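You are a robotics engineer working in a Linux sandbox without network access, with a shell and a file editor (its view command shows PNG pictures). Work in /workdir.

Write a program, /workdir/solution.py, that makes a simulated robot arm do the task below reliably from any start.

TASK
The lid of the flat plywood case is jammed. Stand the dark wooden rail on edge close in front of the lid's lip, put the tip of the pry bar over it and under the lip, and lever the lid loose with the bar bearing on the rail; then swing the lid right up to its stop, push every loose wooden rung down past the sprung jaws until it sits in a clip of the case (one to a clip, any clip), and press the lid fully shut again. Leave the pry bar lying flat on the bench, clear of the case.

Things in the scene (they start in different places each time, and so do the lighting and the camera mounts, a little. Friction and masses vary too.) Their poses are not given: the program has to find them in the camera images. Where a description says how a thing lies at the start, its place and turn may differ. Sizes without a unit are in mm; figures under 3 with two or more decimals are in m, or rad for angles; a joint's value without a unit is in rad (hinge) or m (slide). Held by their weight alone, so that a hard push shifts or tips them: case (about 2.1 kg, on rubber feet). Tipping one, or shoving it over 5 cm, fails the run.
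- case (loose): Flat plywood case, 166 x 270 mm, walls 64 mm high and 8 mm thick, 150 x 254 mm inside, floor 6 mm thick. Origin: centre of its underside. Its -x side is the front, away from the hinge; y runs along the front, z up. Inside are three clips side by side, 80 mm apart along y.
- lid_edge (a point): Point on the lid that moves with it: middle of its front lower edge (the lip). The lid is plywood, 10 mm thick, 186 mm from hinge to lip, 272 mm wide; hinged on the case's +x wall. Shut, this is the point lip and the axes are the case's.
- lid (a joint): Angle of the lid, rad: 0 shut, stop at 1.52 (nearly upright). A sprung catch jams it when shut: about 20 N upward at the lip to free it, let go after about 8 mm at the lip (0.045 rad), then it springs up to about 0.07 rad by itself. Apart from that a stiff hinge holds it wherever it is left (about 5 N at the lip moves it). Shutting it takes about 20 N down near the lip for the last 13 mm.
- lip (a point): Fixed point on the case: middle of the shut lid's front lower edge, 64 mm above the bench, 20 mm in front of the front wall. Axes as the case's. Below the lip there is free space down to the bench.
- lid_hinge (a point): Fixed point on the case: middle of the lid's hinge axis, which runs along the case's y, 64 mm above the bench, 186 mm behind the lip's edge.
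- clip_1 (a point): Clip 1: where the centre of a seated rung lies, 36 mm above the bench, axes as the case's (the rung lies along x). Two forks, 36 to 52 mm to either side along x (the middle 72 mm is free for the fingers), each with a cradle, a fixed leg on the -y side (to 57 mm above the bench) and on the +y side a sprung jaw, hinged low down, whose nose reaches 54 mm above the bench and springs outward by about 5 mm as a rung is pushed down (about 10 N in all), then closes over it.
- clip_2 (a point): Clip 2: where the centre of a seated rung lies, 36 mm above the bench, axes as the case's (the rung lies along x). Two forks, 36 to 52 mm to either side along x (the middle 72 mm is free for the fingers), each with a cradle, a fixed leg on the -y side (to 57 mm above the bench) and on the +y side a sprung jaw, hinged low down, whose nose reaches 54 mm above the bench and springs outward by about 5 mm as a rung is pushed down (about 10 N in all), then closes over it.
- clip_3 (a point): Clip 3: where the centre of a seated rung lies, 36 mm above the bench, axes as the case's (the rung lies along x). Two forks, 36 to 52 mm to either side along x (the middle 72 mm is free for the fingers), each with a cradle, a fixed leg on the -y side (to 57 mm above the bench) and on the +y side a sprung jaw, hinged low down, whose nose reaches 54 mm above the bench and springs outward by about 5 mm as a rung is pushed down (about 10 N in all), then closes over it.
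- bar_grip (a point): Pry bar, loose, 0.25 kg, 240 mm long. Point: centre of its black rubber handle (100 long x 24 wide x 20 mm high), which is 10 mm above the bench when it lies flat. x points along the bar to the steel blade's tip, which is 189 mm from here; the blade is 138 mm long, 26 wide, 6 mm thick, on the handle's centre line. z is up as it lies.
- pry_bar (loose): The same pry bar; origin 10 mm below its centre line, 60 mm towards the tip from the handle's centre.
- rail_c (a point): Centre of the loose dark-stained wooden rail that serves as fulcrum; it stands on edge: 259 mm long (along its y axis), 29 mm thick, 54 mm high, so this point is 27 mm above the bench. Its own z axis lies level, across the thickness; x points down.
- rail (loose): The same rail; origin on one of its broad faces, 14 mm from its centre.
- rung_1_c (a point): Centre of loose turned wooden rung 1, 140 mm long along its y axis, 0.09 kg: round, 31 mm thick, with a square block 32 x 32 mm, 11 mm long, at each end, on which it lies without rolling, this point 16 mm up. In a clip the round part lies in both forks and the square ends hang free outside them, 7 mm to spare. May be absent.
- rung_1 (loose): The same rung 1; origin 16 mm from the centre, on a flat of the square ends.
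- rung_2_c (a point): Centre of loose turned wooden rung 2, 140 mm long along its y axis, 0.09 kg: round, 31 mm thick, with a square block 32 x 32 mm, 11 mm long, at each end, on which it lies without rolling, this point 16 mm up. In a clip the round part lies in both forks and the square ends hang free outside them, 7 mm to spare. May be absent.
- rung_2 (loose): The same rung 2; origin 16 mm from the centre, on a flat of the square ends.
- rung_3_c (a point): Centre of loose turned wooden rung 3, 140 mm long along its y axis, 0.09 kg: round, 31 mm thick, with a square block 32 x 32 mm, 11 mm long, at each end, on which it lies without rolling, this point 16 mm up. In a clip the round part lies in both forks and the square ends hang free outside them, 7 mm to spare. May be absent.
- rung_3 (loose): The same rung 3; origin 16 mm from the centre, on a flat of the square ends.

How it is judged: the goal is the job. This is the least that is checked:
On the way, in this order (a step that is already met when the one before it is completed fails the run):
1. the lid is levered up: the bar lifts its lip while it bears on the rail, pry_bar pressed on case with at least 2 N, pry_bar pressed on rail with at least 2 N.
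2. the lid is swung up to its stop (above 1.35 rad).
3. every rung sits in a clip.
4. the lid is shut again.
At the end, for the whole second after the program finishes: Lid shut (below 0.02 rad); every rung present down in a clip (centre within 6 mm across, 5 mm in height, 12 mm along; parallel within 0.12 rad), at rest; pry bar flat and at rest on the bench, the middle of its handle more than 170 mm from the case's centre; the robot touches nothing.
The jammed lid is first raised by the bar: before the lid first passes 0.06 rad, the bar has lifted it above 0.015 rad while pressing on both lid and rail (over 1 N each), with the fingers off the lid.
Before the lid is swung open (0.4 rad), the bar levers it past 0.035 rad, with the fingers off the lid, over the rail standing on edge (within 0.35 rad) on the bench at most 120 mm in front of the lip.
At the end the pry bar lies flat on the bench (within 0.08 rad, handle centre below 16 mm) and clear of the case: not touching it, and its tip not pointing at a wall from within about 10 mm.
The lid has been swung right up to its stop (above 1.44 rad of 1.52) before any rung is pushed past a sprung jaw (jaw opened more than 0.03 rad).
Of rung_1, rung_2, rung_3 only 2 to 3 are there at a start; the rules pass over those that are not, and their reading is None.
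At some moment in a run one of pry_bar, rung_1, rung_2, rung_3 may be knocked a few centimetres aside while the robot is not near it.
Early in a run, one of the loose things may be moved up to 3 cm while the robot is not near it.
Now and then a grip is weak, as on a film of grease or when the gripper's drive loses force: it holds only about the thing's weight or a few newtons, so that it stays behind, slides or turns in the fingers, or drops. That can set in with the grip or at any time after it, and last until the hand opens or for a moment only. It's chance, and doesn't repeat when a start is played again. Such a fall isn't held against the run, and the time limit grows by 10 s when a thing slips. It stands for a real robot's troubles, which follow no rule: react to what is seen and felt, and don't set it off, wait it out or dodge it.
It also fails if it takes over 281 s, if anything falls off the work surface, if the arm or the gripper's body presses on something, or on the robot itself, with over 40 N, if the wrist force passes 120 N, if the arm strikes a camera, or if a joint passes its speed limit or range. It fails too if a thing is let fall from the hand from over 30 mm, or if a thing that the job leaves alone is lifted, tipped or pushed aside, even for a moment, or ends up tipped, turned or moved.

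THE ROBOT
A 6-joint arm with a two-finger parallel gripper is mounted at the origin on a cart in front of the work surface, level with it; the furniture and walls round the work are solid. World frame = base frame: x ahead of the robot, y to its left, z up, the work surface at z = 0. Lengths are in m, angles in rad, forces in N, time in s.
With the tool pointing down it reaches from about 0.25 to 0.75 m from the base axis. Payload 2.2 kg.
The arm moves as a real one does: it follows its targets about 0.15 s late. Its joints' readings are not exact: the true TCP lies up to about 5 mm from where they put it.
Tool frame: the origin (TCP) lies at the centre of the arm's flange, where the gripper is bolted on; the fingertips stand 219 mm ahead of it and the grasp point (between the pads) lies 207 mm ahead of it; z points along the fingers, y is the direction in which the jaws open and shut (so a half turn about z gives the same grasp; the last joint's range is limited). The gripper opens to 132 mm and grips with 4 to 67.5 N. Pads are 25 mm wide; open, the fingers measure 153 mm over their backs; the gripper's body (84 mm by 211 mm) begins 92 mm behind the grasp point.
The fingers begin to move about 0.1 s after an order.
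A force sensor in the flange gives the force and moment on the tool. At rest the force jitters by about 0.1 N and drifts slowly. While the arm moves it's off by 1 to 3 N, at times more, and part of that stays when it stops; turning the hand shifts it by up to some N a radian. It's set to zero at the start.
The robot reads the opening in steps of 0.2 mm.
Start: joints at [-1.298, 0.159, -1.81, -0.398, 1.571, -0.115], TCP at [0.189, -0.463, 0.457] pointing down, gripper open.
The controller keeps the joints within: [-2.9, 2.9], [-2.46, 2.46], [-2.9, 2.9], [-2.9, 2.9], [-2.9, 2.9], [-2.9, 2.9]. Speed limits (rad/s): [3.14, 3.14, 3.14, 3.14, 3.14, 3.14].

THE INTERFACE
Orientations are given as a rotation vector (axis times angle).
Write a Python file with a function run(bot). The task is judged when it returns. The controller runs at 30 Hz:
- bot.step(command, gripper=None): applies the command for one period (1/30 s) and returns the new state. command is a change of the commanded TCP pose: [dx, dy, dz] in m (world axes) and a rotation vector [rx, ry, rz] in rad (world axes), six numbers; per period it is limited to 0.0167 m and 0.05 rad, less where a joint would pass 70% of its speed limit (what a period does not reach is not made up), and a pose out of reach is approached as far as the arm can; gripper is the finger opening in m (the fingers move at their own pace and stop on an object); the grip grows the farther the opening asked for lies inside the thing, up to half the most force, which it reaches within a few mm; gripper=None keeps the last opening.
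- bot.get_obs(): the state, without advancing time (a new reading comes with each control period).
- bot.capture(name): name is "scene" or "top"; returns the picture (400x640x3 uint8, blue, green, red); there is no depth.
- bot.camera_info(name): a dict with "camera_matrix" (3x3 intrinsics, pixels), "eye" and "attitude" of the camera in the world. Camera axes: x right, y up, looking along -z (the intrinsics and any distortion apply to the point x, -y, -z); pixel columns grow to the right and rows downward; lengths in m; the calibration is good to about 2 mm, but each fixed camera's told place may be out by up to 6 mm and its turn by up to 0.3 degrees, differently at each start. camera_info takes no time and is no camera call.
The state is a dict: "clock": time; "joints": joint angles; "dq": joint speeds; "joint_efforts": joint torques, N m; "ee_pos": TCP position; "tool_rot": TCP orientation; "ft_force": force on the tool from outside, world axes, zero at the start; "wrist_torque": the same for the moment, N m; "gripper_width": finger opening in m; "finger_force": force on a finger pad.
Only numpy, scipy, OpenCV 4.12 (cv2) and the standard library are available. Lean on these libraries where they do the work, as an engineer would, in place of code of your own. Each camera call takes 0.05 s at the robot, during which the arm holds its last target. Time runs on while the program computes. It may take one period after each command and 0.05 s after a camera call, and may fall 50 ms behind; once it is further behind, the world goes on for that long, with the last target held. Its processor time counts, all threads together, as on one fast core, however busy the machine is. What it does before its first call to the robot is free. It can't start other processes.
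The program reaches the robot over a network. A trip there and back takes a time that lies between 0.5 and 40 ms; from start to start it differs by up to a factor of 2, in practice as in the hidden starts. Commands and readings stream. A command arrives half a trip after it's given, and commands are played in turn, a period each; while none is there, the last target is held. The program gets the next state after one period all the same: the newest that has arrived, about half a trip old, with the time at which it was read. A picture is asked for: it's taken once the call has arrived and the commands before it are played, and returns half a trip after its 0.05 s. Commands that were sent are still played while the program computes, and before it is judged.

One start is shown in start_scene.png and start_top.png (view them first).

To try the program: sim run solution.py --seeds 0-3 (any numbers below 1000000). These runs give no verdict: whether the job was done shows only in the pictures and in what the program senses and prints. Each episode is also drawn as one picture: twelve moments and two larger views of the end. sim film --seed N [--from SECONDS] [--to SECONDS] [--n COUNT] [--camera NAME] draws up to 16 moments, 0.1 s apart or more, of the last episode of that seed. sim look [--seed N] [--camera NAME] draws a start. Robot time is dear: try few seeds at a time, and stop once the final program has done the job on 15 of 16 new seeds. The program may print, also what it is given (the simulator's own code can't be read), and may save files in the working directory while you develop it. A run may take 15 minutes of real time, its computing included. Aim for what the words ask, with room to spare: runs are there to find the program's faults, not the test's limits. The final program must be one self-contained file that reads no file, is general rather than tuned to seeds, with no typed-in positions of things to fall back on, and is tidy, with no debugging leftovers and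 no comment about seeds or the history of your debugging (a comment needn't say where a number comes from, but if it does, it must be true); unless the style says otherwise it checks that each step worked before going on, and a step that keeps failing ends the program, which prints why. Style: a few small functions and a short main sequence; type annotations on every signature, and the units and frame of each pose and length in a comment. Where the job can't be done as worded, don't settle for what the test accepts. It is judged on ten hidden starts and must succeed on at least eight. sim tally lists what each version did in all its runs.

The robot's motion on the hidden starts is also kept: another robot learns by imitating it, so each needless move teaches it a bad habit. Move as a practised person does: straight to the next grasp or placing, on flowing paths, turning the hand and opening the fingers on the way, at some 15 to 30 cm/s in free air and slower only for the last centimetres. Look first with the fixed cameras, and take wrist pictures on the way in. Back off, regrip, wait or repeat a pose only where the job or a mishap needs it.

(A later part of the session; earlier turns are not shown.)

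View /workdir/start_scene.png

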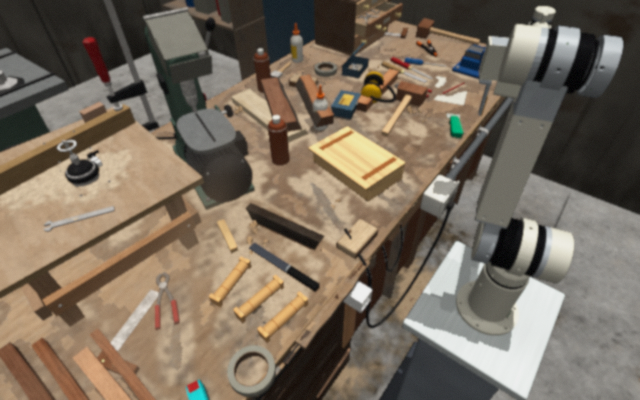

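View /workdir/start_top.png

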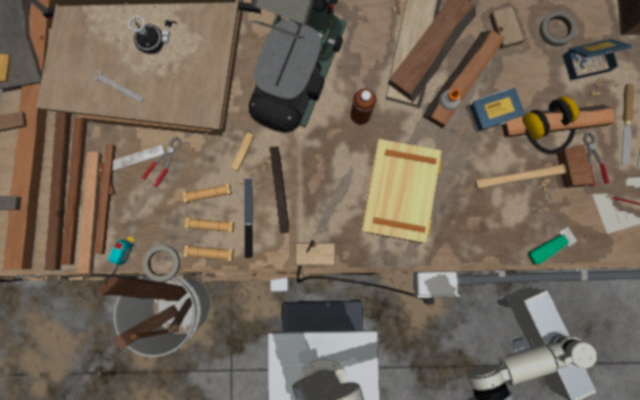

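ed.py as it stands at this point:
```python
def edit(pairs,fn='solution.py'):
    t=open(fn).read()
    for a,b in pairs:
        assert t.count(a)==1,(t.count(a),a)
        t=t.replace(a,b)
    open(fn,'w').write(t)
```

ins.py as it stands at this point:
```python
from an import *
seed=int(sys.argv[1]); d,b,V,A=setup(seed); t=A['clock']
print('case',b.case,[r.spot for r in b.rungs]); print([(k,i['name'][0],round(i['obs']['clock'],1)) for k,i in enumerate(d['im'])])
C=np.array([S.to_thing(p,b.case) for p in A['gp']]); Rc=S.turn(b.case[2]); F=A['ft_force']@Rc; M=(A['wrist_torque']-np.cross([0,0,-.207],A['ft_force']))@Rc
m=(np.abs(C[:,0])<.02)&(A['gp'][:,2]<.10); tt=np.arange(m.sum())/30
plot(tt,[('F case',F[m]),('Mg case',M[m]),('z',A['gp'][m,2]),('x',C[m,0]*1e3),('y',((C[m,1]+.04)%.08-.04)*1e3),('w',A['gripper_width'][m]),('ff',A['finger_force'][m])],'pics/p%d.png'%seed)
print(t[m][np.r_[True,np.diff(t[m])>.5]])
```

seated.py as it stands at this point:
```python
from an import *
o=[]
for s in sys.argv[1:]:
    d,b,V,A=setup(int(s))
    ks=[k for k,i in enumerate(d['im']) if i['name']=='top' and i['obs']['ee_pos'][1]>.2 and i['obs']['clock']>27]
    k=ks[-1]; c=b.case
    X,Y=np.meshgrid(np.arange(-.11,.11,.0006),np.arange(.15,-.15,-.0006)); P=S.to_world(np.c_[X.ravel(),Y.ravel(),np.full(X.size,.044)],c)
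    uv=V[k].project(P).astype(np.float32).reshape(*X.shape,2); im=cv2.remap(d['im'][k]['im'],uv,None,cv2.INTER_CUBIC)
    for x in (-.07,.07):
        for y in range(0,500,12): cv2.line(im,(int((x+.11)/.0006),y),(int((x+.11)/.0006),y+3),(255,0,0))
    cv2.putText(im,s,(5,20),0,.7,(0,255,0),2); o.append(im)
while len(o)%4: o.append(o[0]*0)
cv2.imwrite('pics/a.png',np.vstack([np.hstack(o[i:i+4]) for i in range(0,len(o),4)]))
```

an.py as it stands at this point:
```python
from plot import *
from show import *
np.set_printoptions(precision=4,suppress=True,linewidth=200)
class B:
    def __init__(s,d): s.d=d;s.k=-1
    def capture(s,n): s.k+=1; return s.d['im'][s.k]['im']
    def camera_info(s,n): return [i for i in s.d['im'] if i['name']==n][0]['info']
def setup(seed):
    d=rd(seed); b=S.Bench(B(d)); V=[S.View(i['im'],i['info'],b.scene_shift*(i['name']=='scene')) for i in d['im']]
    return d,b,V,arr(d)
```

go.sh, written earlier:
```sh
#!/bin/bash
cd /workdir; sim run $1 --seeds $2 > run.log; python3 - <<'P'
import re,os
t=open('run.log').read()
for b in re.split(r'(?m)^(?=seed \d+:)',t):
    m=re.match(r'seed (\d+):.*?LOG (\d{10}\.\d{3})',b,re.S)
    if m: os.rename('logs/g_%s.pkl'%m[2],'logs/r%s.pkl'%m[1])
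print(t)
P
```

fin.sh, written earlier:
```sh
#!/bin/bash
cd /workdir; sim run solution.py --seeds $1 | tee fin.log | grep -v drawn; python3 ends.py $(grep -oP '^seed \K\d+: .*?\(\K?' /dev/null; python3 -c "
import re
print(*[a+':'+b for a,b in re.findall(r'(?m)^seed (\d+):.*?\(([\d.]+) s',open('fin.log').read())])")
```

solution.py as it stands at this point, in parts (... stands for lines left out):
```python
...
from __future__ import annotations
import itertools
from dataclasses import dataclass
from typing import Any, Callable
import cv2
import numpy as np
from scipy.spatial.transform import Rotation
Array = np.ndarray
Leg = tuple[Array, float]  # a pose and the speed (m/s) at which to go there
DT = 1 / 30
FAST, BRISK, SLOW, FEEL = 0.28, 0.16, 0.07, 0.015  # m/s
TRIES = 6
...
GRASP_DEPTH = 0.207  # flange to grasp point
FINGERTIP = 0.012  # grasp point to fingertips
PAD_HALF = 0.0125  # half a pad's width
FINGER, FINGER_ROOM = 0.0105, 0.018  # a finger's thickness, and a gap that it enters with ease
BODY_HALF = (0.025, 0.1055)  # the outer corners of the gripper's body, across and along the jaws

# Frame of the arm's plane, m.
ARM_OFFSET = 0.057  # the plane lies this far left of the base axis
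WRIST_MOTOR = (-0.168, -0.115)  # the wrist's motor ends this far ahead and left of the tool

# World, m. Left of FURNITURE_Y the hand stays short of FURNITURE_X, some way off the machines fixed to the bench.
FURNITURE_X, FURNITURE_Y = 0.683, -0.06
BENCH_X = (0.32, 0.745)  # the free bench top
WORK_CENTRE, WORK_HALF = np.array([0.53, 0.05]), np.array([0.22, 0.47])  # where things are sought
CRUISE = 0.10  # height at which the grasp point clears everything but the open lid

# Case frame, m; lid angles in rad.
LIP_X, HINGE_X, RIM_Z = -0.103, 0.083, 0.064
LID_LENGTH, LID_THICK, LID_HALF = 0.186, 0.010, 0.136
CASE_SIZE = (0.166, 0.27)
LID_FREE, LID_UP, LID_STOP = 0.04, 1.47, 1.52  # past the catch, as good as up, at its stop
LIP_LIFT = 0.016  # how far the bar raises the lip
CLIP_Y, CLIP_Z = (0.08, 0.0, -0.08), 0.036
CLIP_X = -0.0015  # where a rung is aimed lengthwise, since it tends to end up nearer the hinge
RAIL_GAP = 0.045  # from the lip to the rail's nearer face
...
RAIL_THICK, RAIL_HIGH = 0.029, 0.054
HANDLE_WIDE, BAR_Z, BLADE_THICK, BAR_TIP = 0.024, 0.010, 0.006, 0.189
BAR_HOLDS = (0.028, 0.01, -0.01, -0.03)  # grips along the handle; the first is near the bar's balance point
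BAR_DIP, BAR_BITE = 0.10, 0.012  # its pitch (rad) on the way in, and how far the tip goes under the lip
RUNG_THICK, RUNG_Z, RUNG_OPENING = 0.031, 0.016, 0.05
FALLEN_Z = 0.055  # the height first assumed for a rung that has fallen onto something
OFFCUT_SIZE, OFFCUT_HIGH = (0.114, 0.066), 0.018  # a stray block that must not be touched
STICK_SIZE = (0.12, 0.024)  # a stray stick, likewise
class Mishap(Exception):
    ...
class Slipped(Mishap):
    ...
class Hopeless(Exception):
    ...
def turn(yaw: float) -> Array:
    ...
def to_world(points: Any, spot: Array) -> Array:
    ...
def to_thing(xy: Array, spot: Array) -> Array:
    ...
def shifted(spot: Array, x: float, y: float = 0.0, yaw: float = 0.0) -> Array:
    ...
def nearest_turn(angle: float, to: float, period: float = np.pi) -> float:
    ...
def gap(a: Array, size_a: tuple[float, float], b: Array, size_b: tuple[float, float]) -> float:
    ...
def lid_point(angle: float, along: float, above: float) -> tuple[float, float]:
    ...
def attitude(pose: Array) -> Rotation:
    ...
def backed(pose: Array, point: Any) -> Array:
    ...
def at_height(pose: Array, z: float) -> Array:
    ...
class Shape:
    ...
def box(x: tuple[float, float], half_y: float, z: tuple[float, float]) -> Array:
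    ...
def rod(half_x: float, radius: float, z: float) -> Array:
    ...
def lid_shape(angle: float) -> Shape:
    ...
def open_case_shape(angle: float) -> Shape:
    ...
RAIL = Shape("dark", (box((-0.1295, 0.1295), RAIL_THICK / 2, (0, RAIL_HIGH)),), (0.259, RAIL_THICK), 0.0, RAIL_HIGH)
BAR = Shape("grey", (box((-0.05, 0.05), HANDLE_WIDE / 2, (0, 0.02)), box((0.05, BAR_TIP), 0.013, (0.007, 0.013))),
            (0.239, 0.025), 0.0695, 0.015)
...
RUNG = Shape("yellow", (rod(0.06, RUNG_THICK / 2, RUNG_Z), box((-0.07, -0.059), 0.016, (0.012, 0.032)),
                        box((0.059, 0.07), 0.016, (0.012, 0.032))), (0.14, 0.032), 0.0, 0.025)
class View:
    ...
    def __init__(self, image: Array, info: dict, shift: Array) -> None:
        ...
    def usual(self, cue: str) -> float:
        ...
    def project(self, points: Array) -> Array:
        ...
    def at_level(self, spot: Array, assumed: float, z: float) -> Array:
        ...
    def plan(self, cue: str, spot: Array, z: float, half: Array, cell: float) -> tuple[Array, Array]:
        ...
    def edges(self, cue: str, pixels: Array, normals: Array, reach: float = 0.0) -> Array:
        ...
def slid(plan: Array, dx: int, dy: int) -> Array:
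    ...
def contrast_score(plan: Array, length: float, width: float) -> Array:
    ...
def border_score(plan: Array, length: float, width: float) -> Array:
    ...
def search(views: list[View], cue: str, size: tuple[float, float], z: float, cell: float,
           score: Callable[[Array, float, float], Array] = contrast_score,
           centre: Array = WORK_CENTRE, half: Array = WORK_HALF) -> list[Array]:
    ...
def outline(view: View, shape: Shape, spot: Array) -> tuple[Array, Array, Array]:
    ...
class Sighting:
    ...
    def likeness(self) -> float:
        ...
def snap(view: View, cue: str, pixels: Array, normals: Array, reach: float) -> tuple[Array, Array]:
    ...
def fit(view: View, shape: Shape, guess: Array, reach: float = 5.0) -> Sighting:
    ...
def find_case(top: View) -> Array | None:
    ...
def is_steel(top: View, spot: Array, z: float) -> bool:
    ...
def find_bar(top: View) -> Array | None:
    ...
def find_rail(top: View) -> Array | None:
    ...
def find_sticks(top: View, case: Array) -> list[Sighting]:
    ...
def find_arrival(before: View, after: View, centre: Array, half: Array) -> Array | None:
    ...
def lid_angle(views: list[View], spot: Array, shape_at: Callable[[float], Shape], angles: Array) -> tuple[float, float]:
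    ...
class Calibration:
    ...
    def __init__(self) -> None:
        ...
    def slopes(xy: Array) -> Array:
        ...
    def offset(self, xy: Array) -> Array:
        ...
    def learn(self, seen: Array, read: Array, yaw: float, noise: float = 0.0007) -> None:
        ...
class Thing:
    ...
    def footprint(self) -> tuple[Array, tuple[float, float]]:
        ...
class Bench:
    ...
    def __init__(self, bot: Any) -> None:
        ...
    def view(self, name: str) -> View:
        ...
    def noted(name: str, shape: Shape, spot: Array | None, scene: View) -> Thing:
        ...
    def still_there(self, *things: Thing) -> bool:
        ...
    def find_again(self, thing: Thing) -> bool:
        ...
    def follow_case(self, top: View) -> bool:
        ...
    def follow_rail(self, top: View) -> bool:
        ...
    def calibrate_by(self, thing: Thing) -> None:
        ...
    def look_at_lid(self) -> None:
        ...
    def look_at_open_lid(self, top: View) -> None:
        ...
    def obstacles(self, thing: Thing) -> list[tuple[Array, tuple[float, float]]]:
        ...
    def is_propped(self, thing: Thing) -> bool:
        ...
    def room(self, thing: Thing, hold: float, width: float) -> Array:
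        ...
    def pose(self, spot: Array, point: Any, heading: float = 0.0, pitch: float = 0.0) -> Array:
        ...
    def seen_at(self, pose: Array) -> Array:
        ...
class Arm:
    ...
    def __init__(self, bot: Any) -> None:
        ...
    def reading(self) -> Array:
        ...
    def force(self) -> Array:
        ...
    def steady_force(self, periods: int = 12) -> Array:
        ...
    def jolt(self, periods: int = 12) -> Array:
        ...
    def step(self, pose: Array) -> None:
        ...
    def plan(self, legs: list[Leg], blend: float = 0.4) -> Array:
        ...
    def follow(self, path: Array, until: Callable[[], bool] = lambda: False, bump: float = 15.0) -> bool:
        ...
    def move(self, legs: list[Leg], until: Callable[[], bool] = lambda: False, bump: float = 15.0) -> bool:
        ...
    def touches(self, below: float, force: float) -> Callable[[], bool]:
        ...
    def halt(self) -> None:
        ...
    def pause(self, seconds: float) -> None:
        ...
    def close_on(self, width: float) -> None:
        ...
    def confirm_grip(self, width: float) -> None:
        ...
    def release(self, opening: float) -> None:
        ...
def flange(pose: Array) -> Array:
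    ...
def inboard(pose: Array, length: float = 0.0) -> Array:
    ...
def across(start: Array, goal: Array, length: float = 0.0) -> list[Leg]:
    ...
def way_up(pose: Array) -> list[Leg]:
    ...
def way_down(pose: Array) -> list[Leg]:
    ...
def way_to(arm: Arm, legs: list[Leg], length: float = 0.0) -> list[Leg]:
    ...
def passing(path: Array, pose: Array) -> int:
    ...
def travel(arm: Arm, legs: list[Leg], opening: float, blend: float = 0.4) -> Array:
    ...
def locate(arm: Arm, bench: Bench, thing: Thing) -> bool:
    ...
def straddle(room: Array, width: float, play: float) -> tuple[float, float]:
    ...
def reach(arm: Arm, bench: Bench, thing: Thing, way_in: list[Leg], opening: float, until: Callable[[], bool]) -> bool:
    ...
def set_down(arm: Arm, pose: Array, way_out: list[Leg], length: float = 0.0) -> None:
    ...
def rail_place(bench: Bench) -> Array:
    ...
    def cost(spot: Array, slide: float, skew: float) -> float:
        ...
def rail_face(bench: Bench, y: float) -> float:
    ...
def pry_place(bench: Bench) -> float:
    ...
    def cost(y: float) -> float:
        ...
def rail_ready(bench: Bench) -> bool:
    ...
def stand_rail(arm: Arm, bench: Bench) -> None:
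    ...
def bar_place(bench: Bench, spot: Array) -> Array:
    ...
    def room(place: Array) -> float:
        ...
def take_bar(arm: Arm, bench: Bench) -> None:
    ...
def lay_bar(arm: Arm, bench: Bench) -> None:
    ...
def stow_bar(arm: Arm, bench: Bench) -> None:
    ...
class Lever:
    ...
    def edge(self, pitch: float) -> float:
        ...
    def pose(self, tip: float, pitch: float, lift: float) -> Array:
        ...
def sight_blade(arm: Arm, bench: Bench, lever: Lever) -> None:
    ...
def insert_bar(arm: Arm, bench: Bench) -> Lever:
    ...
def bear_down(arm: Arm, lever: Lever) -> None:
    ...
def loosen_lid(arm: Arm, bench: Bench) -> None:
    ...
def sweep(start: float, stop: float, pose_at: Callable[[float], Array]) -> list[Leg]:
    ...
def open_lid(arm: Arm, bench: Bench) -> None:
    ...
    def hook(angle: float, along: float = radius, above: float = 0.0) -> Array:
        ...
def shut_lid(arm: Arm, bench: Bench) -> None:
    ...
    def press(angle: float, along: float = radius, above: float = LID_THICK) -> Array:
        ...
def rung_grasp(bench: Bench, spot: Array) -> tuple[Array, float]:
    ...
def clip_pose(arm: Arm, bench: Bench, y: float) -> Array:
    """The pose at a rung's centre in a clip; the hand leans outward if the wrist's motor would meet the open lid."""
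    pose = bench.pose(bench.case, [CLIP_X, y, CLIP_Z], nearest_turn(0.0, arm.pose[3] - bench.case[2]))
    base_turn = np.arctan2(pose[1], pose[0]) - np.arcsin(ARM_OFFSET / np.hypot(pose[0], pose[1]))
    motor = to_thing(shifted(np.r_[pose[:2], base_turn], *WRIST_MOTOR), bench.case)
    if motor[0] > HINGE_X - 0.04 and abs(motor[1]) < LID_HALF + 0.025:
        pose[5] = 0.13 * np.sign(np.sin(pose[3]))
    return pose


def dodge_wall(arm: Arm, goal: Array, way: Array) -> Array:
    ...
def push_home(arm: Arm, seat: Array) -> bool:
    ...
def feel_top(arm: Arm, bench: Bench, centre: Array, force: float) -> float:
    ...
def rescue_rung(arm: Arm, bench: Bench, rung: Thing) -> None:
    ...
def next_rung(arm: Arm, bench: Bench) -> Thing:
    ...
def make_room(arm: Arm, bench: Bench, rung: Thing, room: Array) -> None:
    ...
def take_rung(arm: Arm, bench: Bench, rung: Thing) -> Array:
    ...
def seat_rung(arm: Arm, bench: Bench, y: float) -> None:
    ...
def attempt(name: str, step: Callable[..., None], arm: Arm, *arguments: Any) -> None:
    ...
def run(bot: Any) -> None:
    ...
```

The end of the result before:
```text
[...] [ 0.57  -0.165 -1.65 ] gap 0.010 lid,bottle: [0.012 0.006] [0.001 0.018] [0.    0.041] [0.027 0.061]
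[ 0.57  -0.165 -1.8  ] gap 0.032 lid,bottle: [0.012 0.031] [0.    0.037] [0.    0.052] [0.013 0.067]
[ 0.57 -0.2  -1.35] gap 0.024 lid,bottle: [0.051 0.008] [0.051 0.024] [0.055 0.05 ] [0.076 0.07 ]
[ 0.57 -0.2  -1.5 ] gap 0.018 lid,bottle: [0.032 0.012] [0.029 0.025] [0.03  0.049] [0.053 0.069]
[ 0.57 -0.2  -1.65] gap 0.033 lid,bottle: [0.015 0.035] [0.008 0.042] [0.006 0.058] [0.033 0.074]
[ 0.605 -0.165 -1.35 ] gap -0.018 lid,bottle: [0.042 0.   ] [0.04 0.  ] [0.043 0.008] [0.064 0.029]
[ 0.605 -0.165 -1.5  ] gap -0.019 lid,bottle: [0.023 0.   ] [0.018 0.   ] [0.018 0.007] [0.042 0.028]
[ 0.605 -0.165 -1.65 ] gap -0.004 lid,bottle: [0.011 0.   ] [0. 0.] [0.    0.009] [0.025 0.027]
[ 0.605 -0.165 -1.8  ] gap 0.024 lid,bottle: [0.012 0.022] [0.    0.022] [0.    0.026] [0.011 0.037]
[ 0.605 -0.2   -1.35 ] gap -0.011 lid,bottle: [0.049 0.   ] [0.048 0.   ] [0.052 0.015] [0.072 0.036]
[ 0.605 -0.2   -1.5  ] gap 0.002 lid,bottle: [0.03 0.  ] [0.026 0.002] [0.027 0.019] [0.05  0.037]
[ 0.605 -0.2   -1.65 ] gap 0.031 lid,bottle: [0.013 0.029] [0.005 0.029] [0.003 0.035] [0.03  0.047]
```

```bash
cd /workdir && python3 - <<'E'
from ed import edit
edit([
("BENCH_X = (0.32, 0.745)","BOTTLE, BOTTLE_SIZE = (0.799, -0.129), (0.06, 0.06)  # fixed too, and tall enough to meet the gripper's body\nBENCH_X = (0.32, 0.745)"),
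("""The pose at a rung's centre in a clip; the hand leans outward if the wrist's motor would meet the open lid.\"\"\"""","""The pose at a rung's centre in the clip at case-frame y (m), leaning if the hand needs the room.\"\"\""""),
("""    if motor[0] > HINGE_X - 0.04 and abs(motor[1]) < LID_HALF + 0.025:
        pose[5] = 0.13 * np.sign(np.sin(pose[3]))
""","""    outward = np.sign(np.sin(pose[3]))
    if gap(pose[[0, 1, 3]], (2 * BODY_HALF[0], 2 * BODY_HALF[1]), np.r_[BOTTLE, pose[3]], BOTTLE_SIZE) < 0.025:
        pose[5] = -0.42 * outward  # off the bottle, and so far that the wrist's motor passes beside the open lid
    elif motor[0] > HINGE_X - 0.04 and abs(motor[1]) < LID_HALF + 0.025:
        pose[5] = 0.13 * outward  # lifts the wrist's motor clear of the open lid
"""),
])
E
./go.sh dev.py 307; python3 ins.py 307; python3 seated.py 307
```

View /workdir/pics/p307.png

View /workdir/pics/a.png

```text
seed 307: ran (61.63 s, 0.46 s of it while the program computed)
  peaks (forces smoothed over 0.04 s; joint_speed as a share of its limit): {'wrist_N': 37.58, 'joint_speed': 0.43}
  printed:
    seating a rung: the thing slipped out of the fingers
    LOG 1799223447.612
seed 307 drawn, picture: /workdir/pics/film_83_307.png
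1 run

case [ 0.5998 -0.1732 -1.3698] [array([ 0.5053,  0.362 , -1.1983]), array([ 0.3785,  0.3165, -1.3999]), array([0.6198, 0.3146, 1.2228])]
[(0, 't', 0.1), (1, 's', 0.1), (2, 's', 0.5), (3, 's', 2.9), (4, 't', 4.0), (5, 's', 6.5), (6, 's', 7.7), (7, 't', 9.6), (8, 't', 12.4), (9, 't', 18.9), (10, 's', 19.0), (11, 't', 24.2), (12, 's', 24.3), (13, 's', 26.6), (14, 't', 27.9), (15, 's', 33.3), (16, 's', 36.0), (17, 't', 37.2), (18, 's', 37.9), (19, 's', 38.0), (20, 's', 38.1), (21, 's', 38.5), (22, 't', 39.8), (23, 's', 45.0), (24, 's', 47.6), (25, 't', 48.8), (26, 't', 60.0), (27, 's', 60.0), (28, 't', 60.2), (29, 's', 60.2)]
[31.0083 42.875  51.8083]
```

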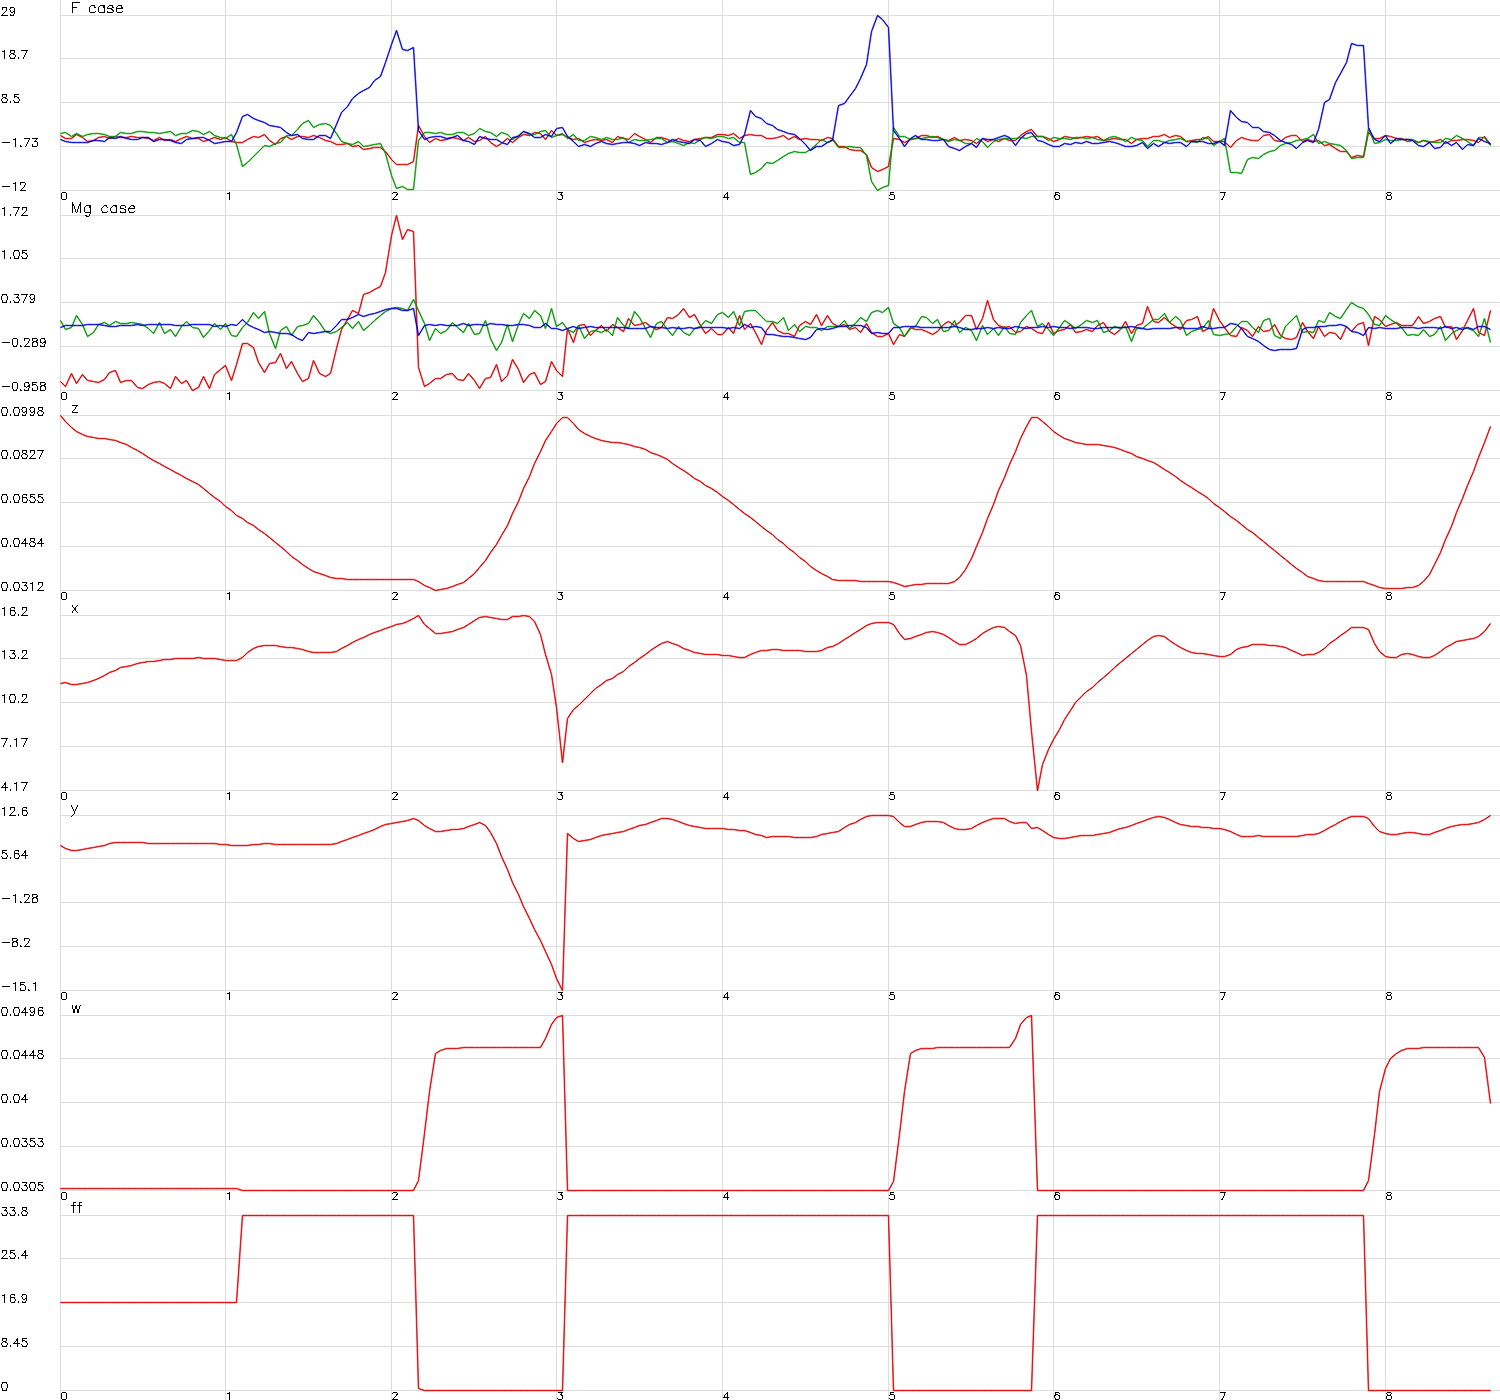

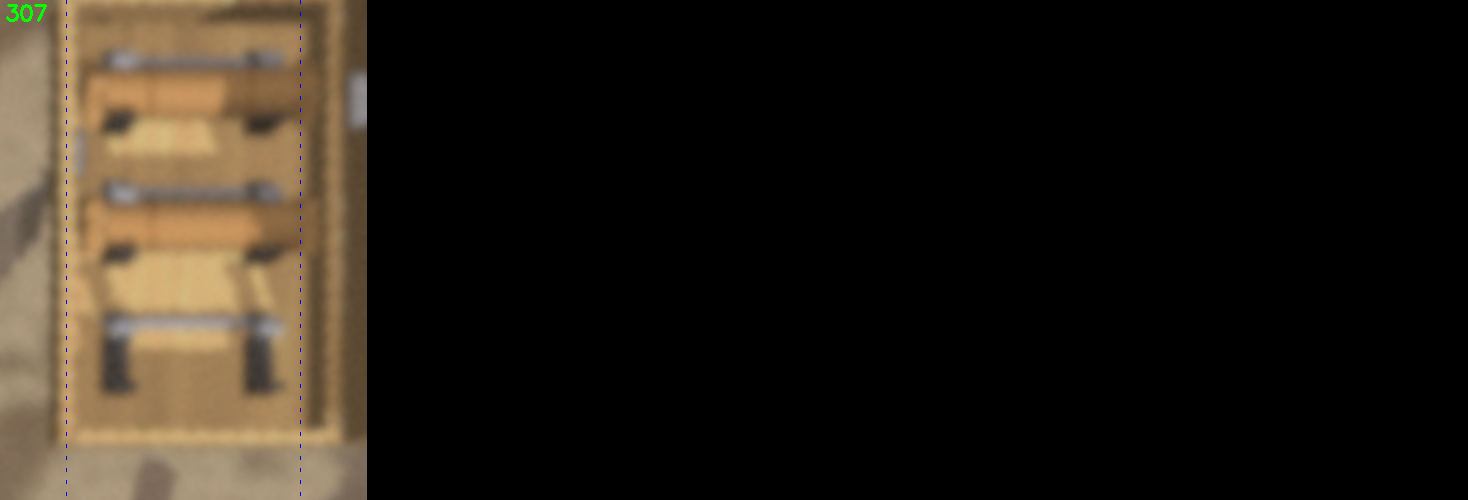

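```bash
cd /workdir && cat > gr.py <<'E'
from an import *
for s in sys.argv[1:]:
    d=rd(s); A=arr(d); t=A['clock']; ff=A['finger_force']; w=A['gripper_width']
    for k in np.nonzero((ff[1:]>10)&(ff[:-1]<=10)&(np.abs(w[1:]-.031)<.0012)&(t[1:]>22))[0]:
        roll=S.nearest_turn(A['eul'][k,0],0)
        print(s,'t%.1f'%t[k],A['gp'][k],'roll %.2f'%roll,'Fz',A['ft_force'][k-8:k+8:2,2].round(0),'ff',ff[k+1:k+50:6].round(0),'w',(w[k+1:k+50:12]*1e3).round(1))
E
python3 gr.py 307 21 202 102 100 22 23
```

```text
307 t28.0 [0.6132 0.3057 0.0172] roll 0.19 Fz [ 0. -0. -0.  0.  0.  0.  0.  0.] ff [34. 27. 17. 17. 17. 17. 17. 17. 17.] w [30.5 30.6 30.6 30.6 30.6]
307 t37.3 [0.4998 0.3529 0.0148] roll 0.00 Fz [0. 0. 0. 0. 0. 0. 0. 1.] ff [34.  8.  2.  0.  0.  0.  0.  0.  0.] w [30.5 31.  20.9 49.  50.1]
307 t39.9 [0.4998 0.3529 0.0148] roll 0.00 Fz [-1. -0.  1.  1. -0. -0.  0.  0.] ff [34. 34. 34. 34. 34. 34. 34. 34. 34.] w [30.5 30.5 30.5 30.5 30.5]
307 t48.9 [0.3731 0.3075 0.0149] roll 0.00 Fz [-1. -0.  0.  0.  1.  1.  1.  1.] ff [34. 34. 34. 34. 34. 34. 34. 34. 34.] w [30.5 30.5 30.5 30.5 30.5]
21 t29.9 [0.6287 0.2916 0.0196] roll 0.27 Fz [ 0.  0. -0.  0.  1.  0. -0. -0.] ff [34. 34. 34. 34. 34. 34. 34. 34. 34.] w [30.5 30.5 30.5 30.5 30.5]
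21 t39.4 [0.4562 0.3279 0.0147] roll 0.00 Fz [-0.  0.  1.  1.  1.  1.  0.  0.] ff [34. 34. 34. 34. 34. 34. 34. 34. 34.] w [30.5 30.5 30.5 30.5 30.5]
21 t48.7 [0.3535 0.272  0.0147] roll -0.00 Fz [1. 0. 0. 1. 0. 1. 2. 1.] ff [34. 34. 34. 34. 34. 34. 34. 34. 34.] w [30.5 30.5 30.5 30.5 30.5]
202 t30.0 [0.5908 0.357  0.0151] roll 0.07 Fz [-0.  0. -0.  0.  0.  0.  0.  0.] ff [34. 34. 34. 34. 34. 34. 34. 34. 34.] w [30.5 30.5 30.5 30.5 30.5]
202 t39.6 [0.3207 0.3217 0.0152] roll 0.00 Fz [ 0. -1. -0. -0. -0.  1.  1.  1.] ff [34. 34. 34. 34. 34. 34. 34. 34. 34.] w [30.5 30.5 30.5 30.5 30.5]
102 t31.1 [0.5612 0.3065 0.0144] roll -0.00 Fz [1. 0. 1. 1. 1. 1. 1. 1.] ff [34. 30. 29. 29. 29. 29. 29. 29. 29.] w [30.5 30.5 30.5 30.5 30.5]
102 t40.7 [0.6027 0.3249 0.015 ] roll 0.06 Fz [0. 1. 1. 0. 0. 1. 1. 1.] ff [34. 34. 34. 34. 34. 34. 34. 34. 34.] w [30.5 30.5 30.5 30.5 30.5]
100 t29.4 [0.6173 0.3221 0.0176] roll 0.14 Fz [-0.  0. -0. -0. -0.  1.  1.  1.] ff [34. 34. 34. 34. 34. 34. 34. 34. 34.] w [30.5 30.5 30.5 30.5 30.5]
100 t38.8 [0.4504 0.3337 0.0149] roll 0.00 Fz [1. 1. 1. 1. 1. 1. 1. 1.] ff [34. 34. 34. 34. 34. 34. 34. 34. 34.] w [30.5 30.5 30.5 30.5 30.5]
100 t48.1 [0.3842 0.3143 0.0149] roll 0.00 Fz [ 0. -0.  0.  0.  0.  0.  1.  1.] ff [34. 34. 34. 34. 34. 34. 34. 34. 34.] w [30.5 30.5 30.5 30.5 30.5]
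22 t29.5 [0.6109 0.3072 0.0164] roll 0.09 Fz [ 0.  0.  0.  0. -0. -1. -0. -1.] ff [34. 34. 34. 34. 34. 34. 34. 34. 34.] w [30.5 30.5 30.5 30.5 30.5]
22 t38.7 [0.5238 0.3654 0.0152] roll 0.00 Fz [ 1.  1.  0.  0.  0. -0. -0. -0.] ff [34. 34. 34. 34. 34. 34. 34. 34. 34.] w [30.5 30.5 30.5 30.5 30.5]
22 t47.9 [0.3716 0.3173 0.0152] roll 0.00 Fz [ 0.  0.  0. -0. -0.  1.  1.  0.] ff [34. 34. 34. 34. 34. 34. 34. 34. 34.] w [30.5 30.5 30.5 30.5 30.5]
23 t29.9 [0.6188 0.333  0.018 ] roll 0.14 Fz [ 1.  0.  1.  1.  1.  0. -0.  0.] ff [34. 34. 34. 34. 34. 34. 34. 34. 34.] w [30.5 30.5 30.5 30.5 30.5]
23 t45.6 [0.496  0.3135 0.0151] roll 0.00 Fz [ 0.  0.  0. -0.  0. -0. -0. -1.] ff [34. 34. 34. 34. 34. 34. 34. 34. 34.] w [30.5 30.5 30.5 30.5 30.5]
23 t60.7 [0.3854 0.2763 0.015 ] roll 0.00 Fz [ 0. -0.  0.  1.  1.  2.  2.  2.] ff [34. 34. 34. 34. 34. 34. 34. 34. 34.] w [30.5 30.5 30.5 30.5 30.5]
```

```bash
cd /workdir && awk 'length>120' solution.py; ./fin.sh 400-403
```

View /workdir/pics/a.png

```text
seed 400: ran (66.92 s, 0.62 s of it while the program computed)
  peaks (forces smoothed over 0.04 s; joint_speed as a share of its limit): {'wrist_N': 48.19, 'joint_speed': 0.36}
  printed:
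    seating a rung: the thing slipped out of the fingers
seed 401: ran (65.38 s, 0.63 s of it while the program computed)
  peaks (forces smoothed over 0.04 s; joint_speed as a share of its limit): {'wrist_N': 48.79, 'joint_speed': 0.37}
  printed:
    loosening the lid: the rail has moved
seed 402: ran (50.95 s, 0.38 s of it while the program computed)
  peaks (forces smoothed over 0.04 s; joint_speed as a share of its limit): {'wrist_N': 52.14, 'joint_speed': 0.47}
seed 403: ran (16.45 s, 1.19 s of it while the program computed)
  peaks (forces smoothed over 0.04 s; joint_speed as a share of its limit): {'wrist_N': 3.04, 'joint_speed': 0.2}
  printed:
    loosening the lid: the thing slipped out of the fingers
    loosening the lid: the rail is not seen standing on edge
    loosening the lid: the rail is not seen standing on edge
    loosening the lid: the rail is not seen standing on edge
    loosening the lid: the rail is not seen standing on edge
    loosening the lid: the rail is not seen standing on edge
    stopped: loosening the lid failed 6 times
4 run
```

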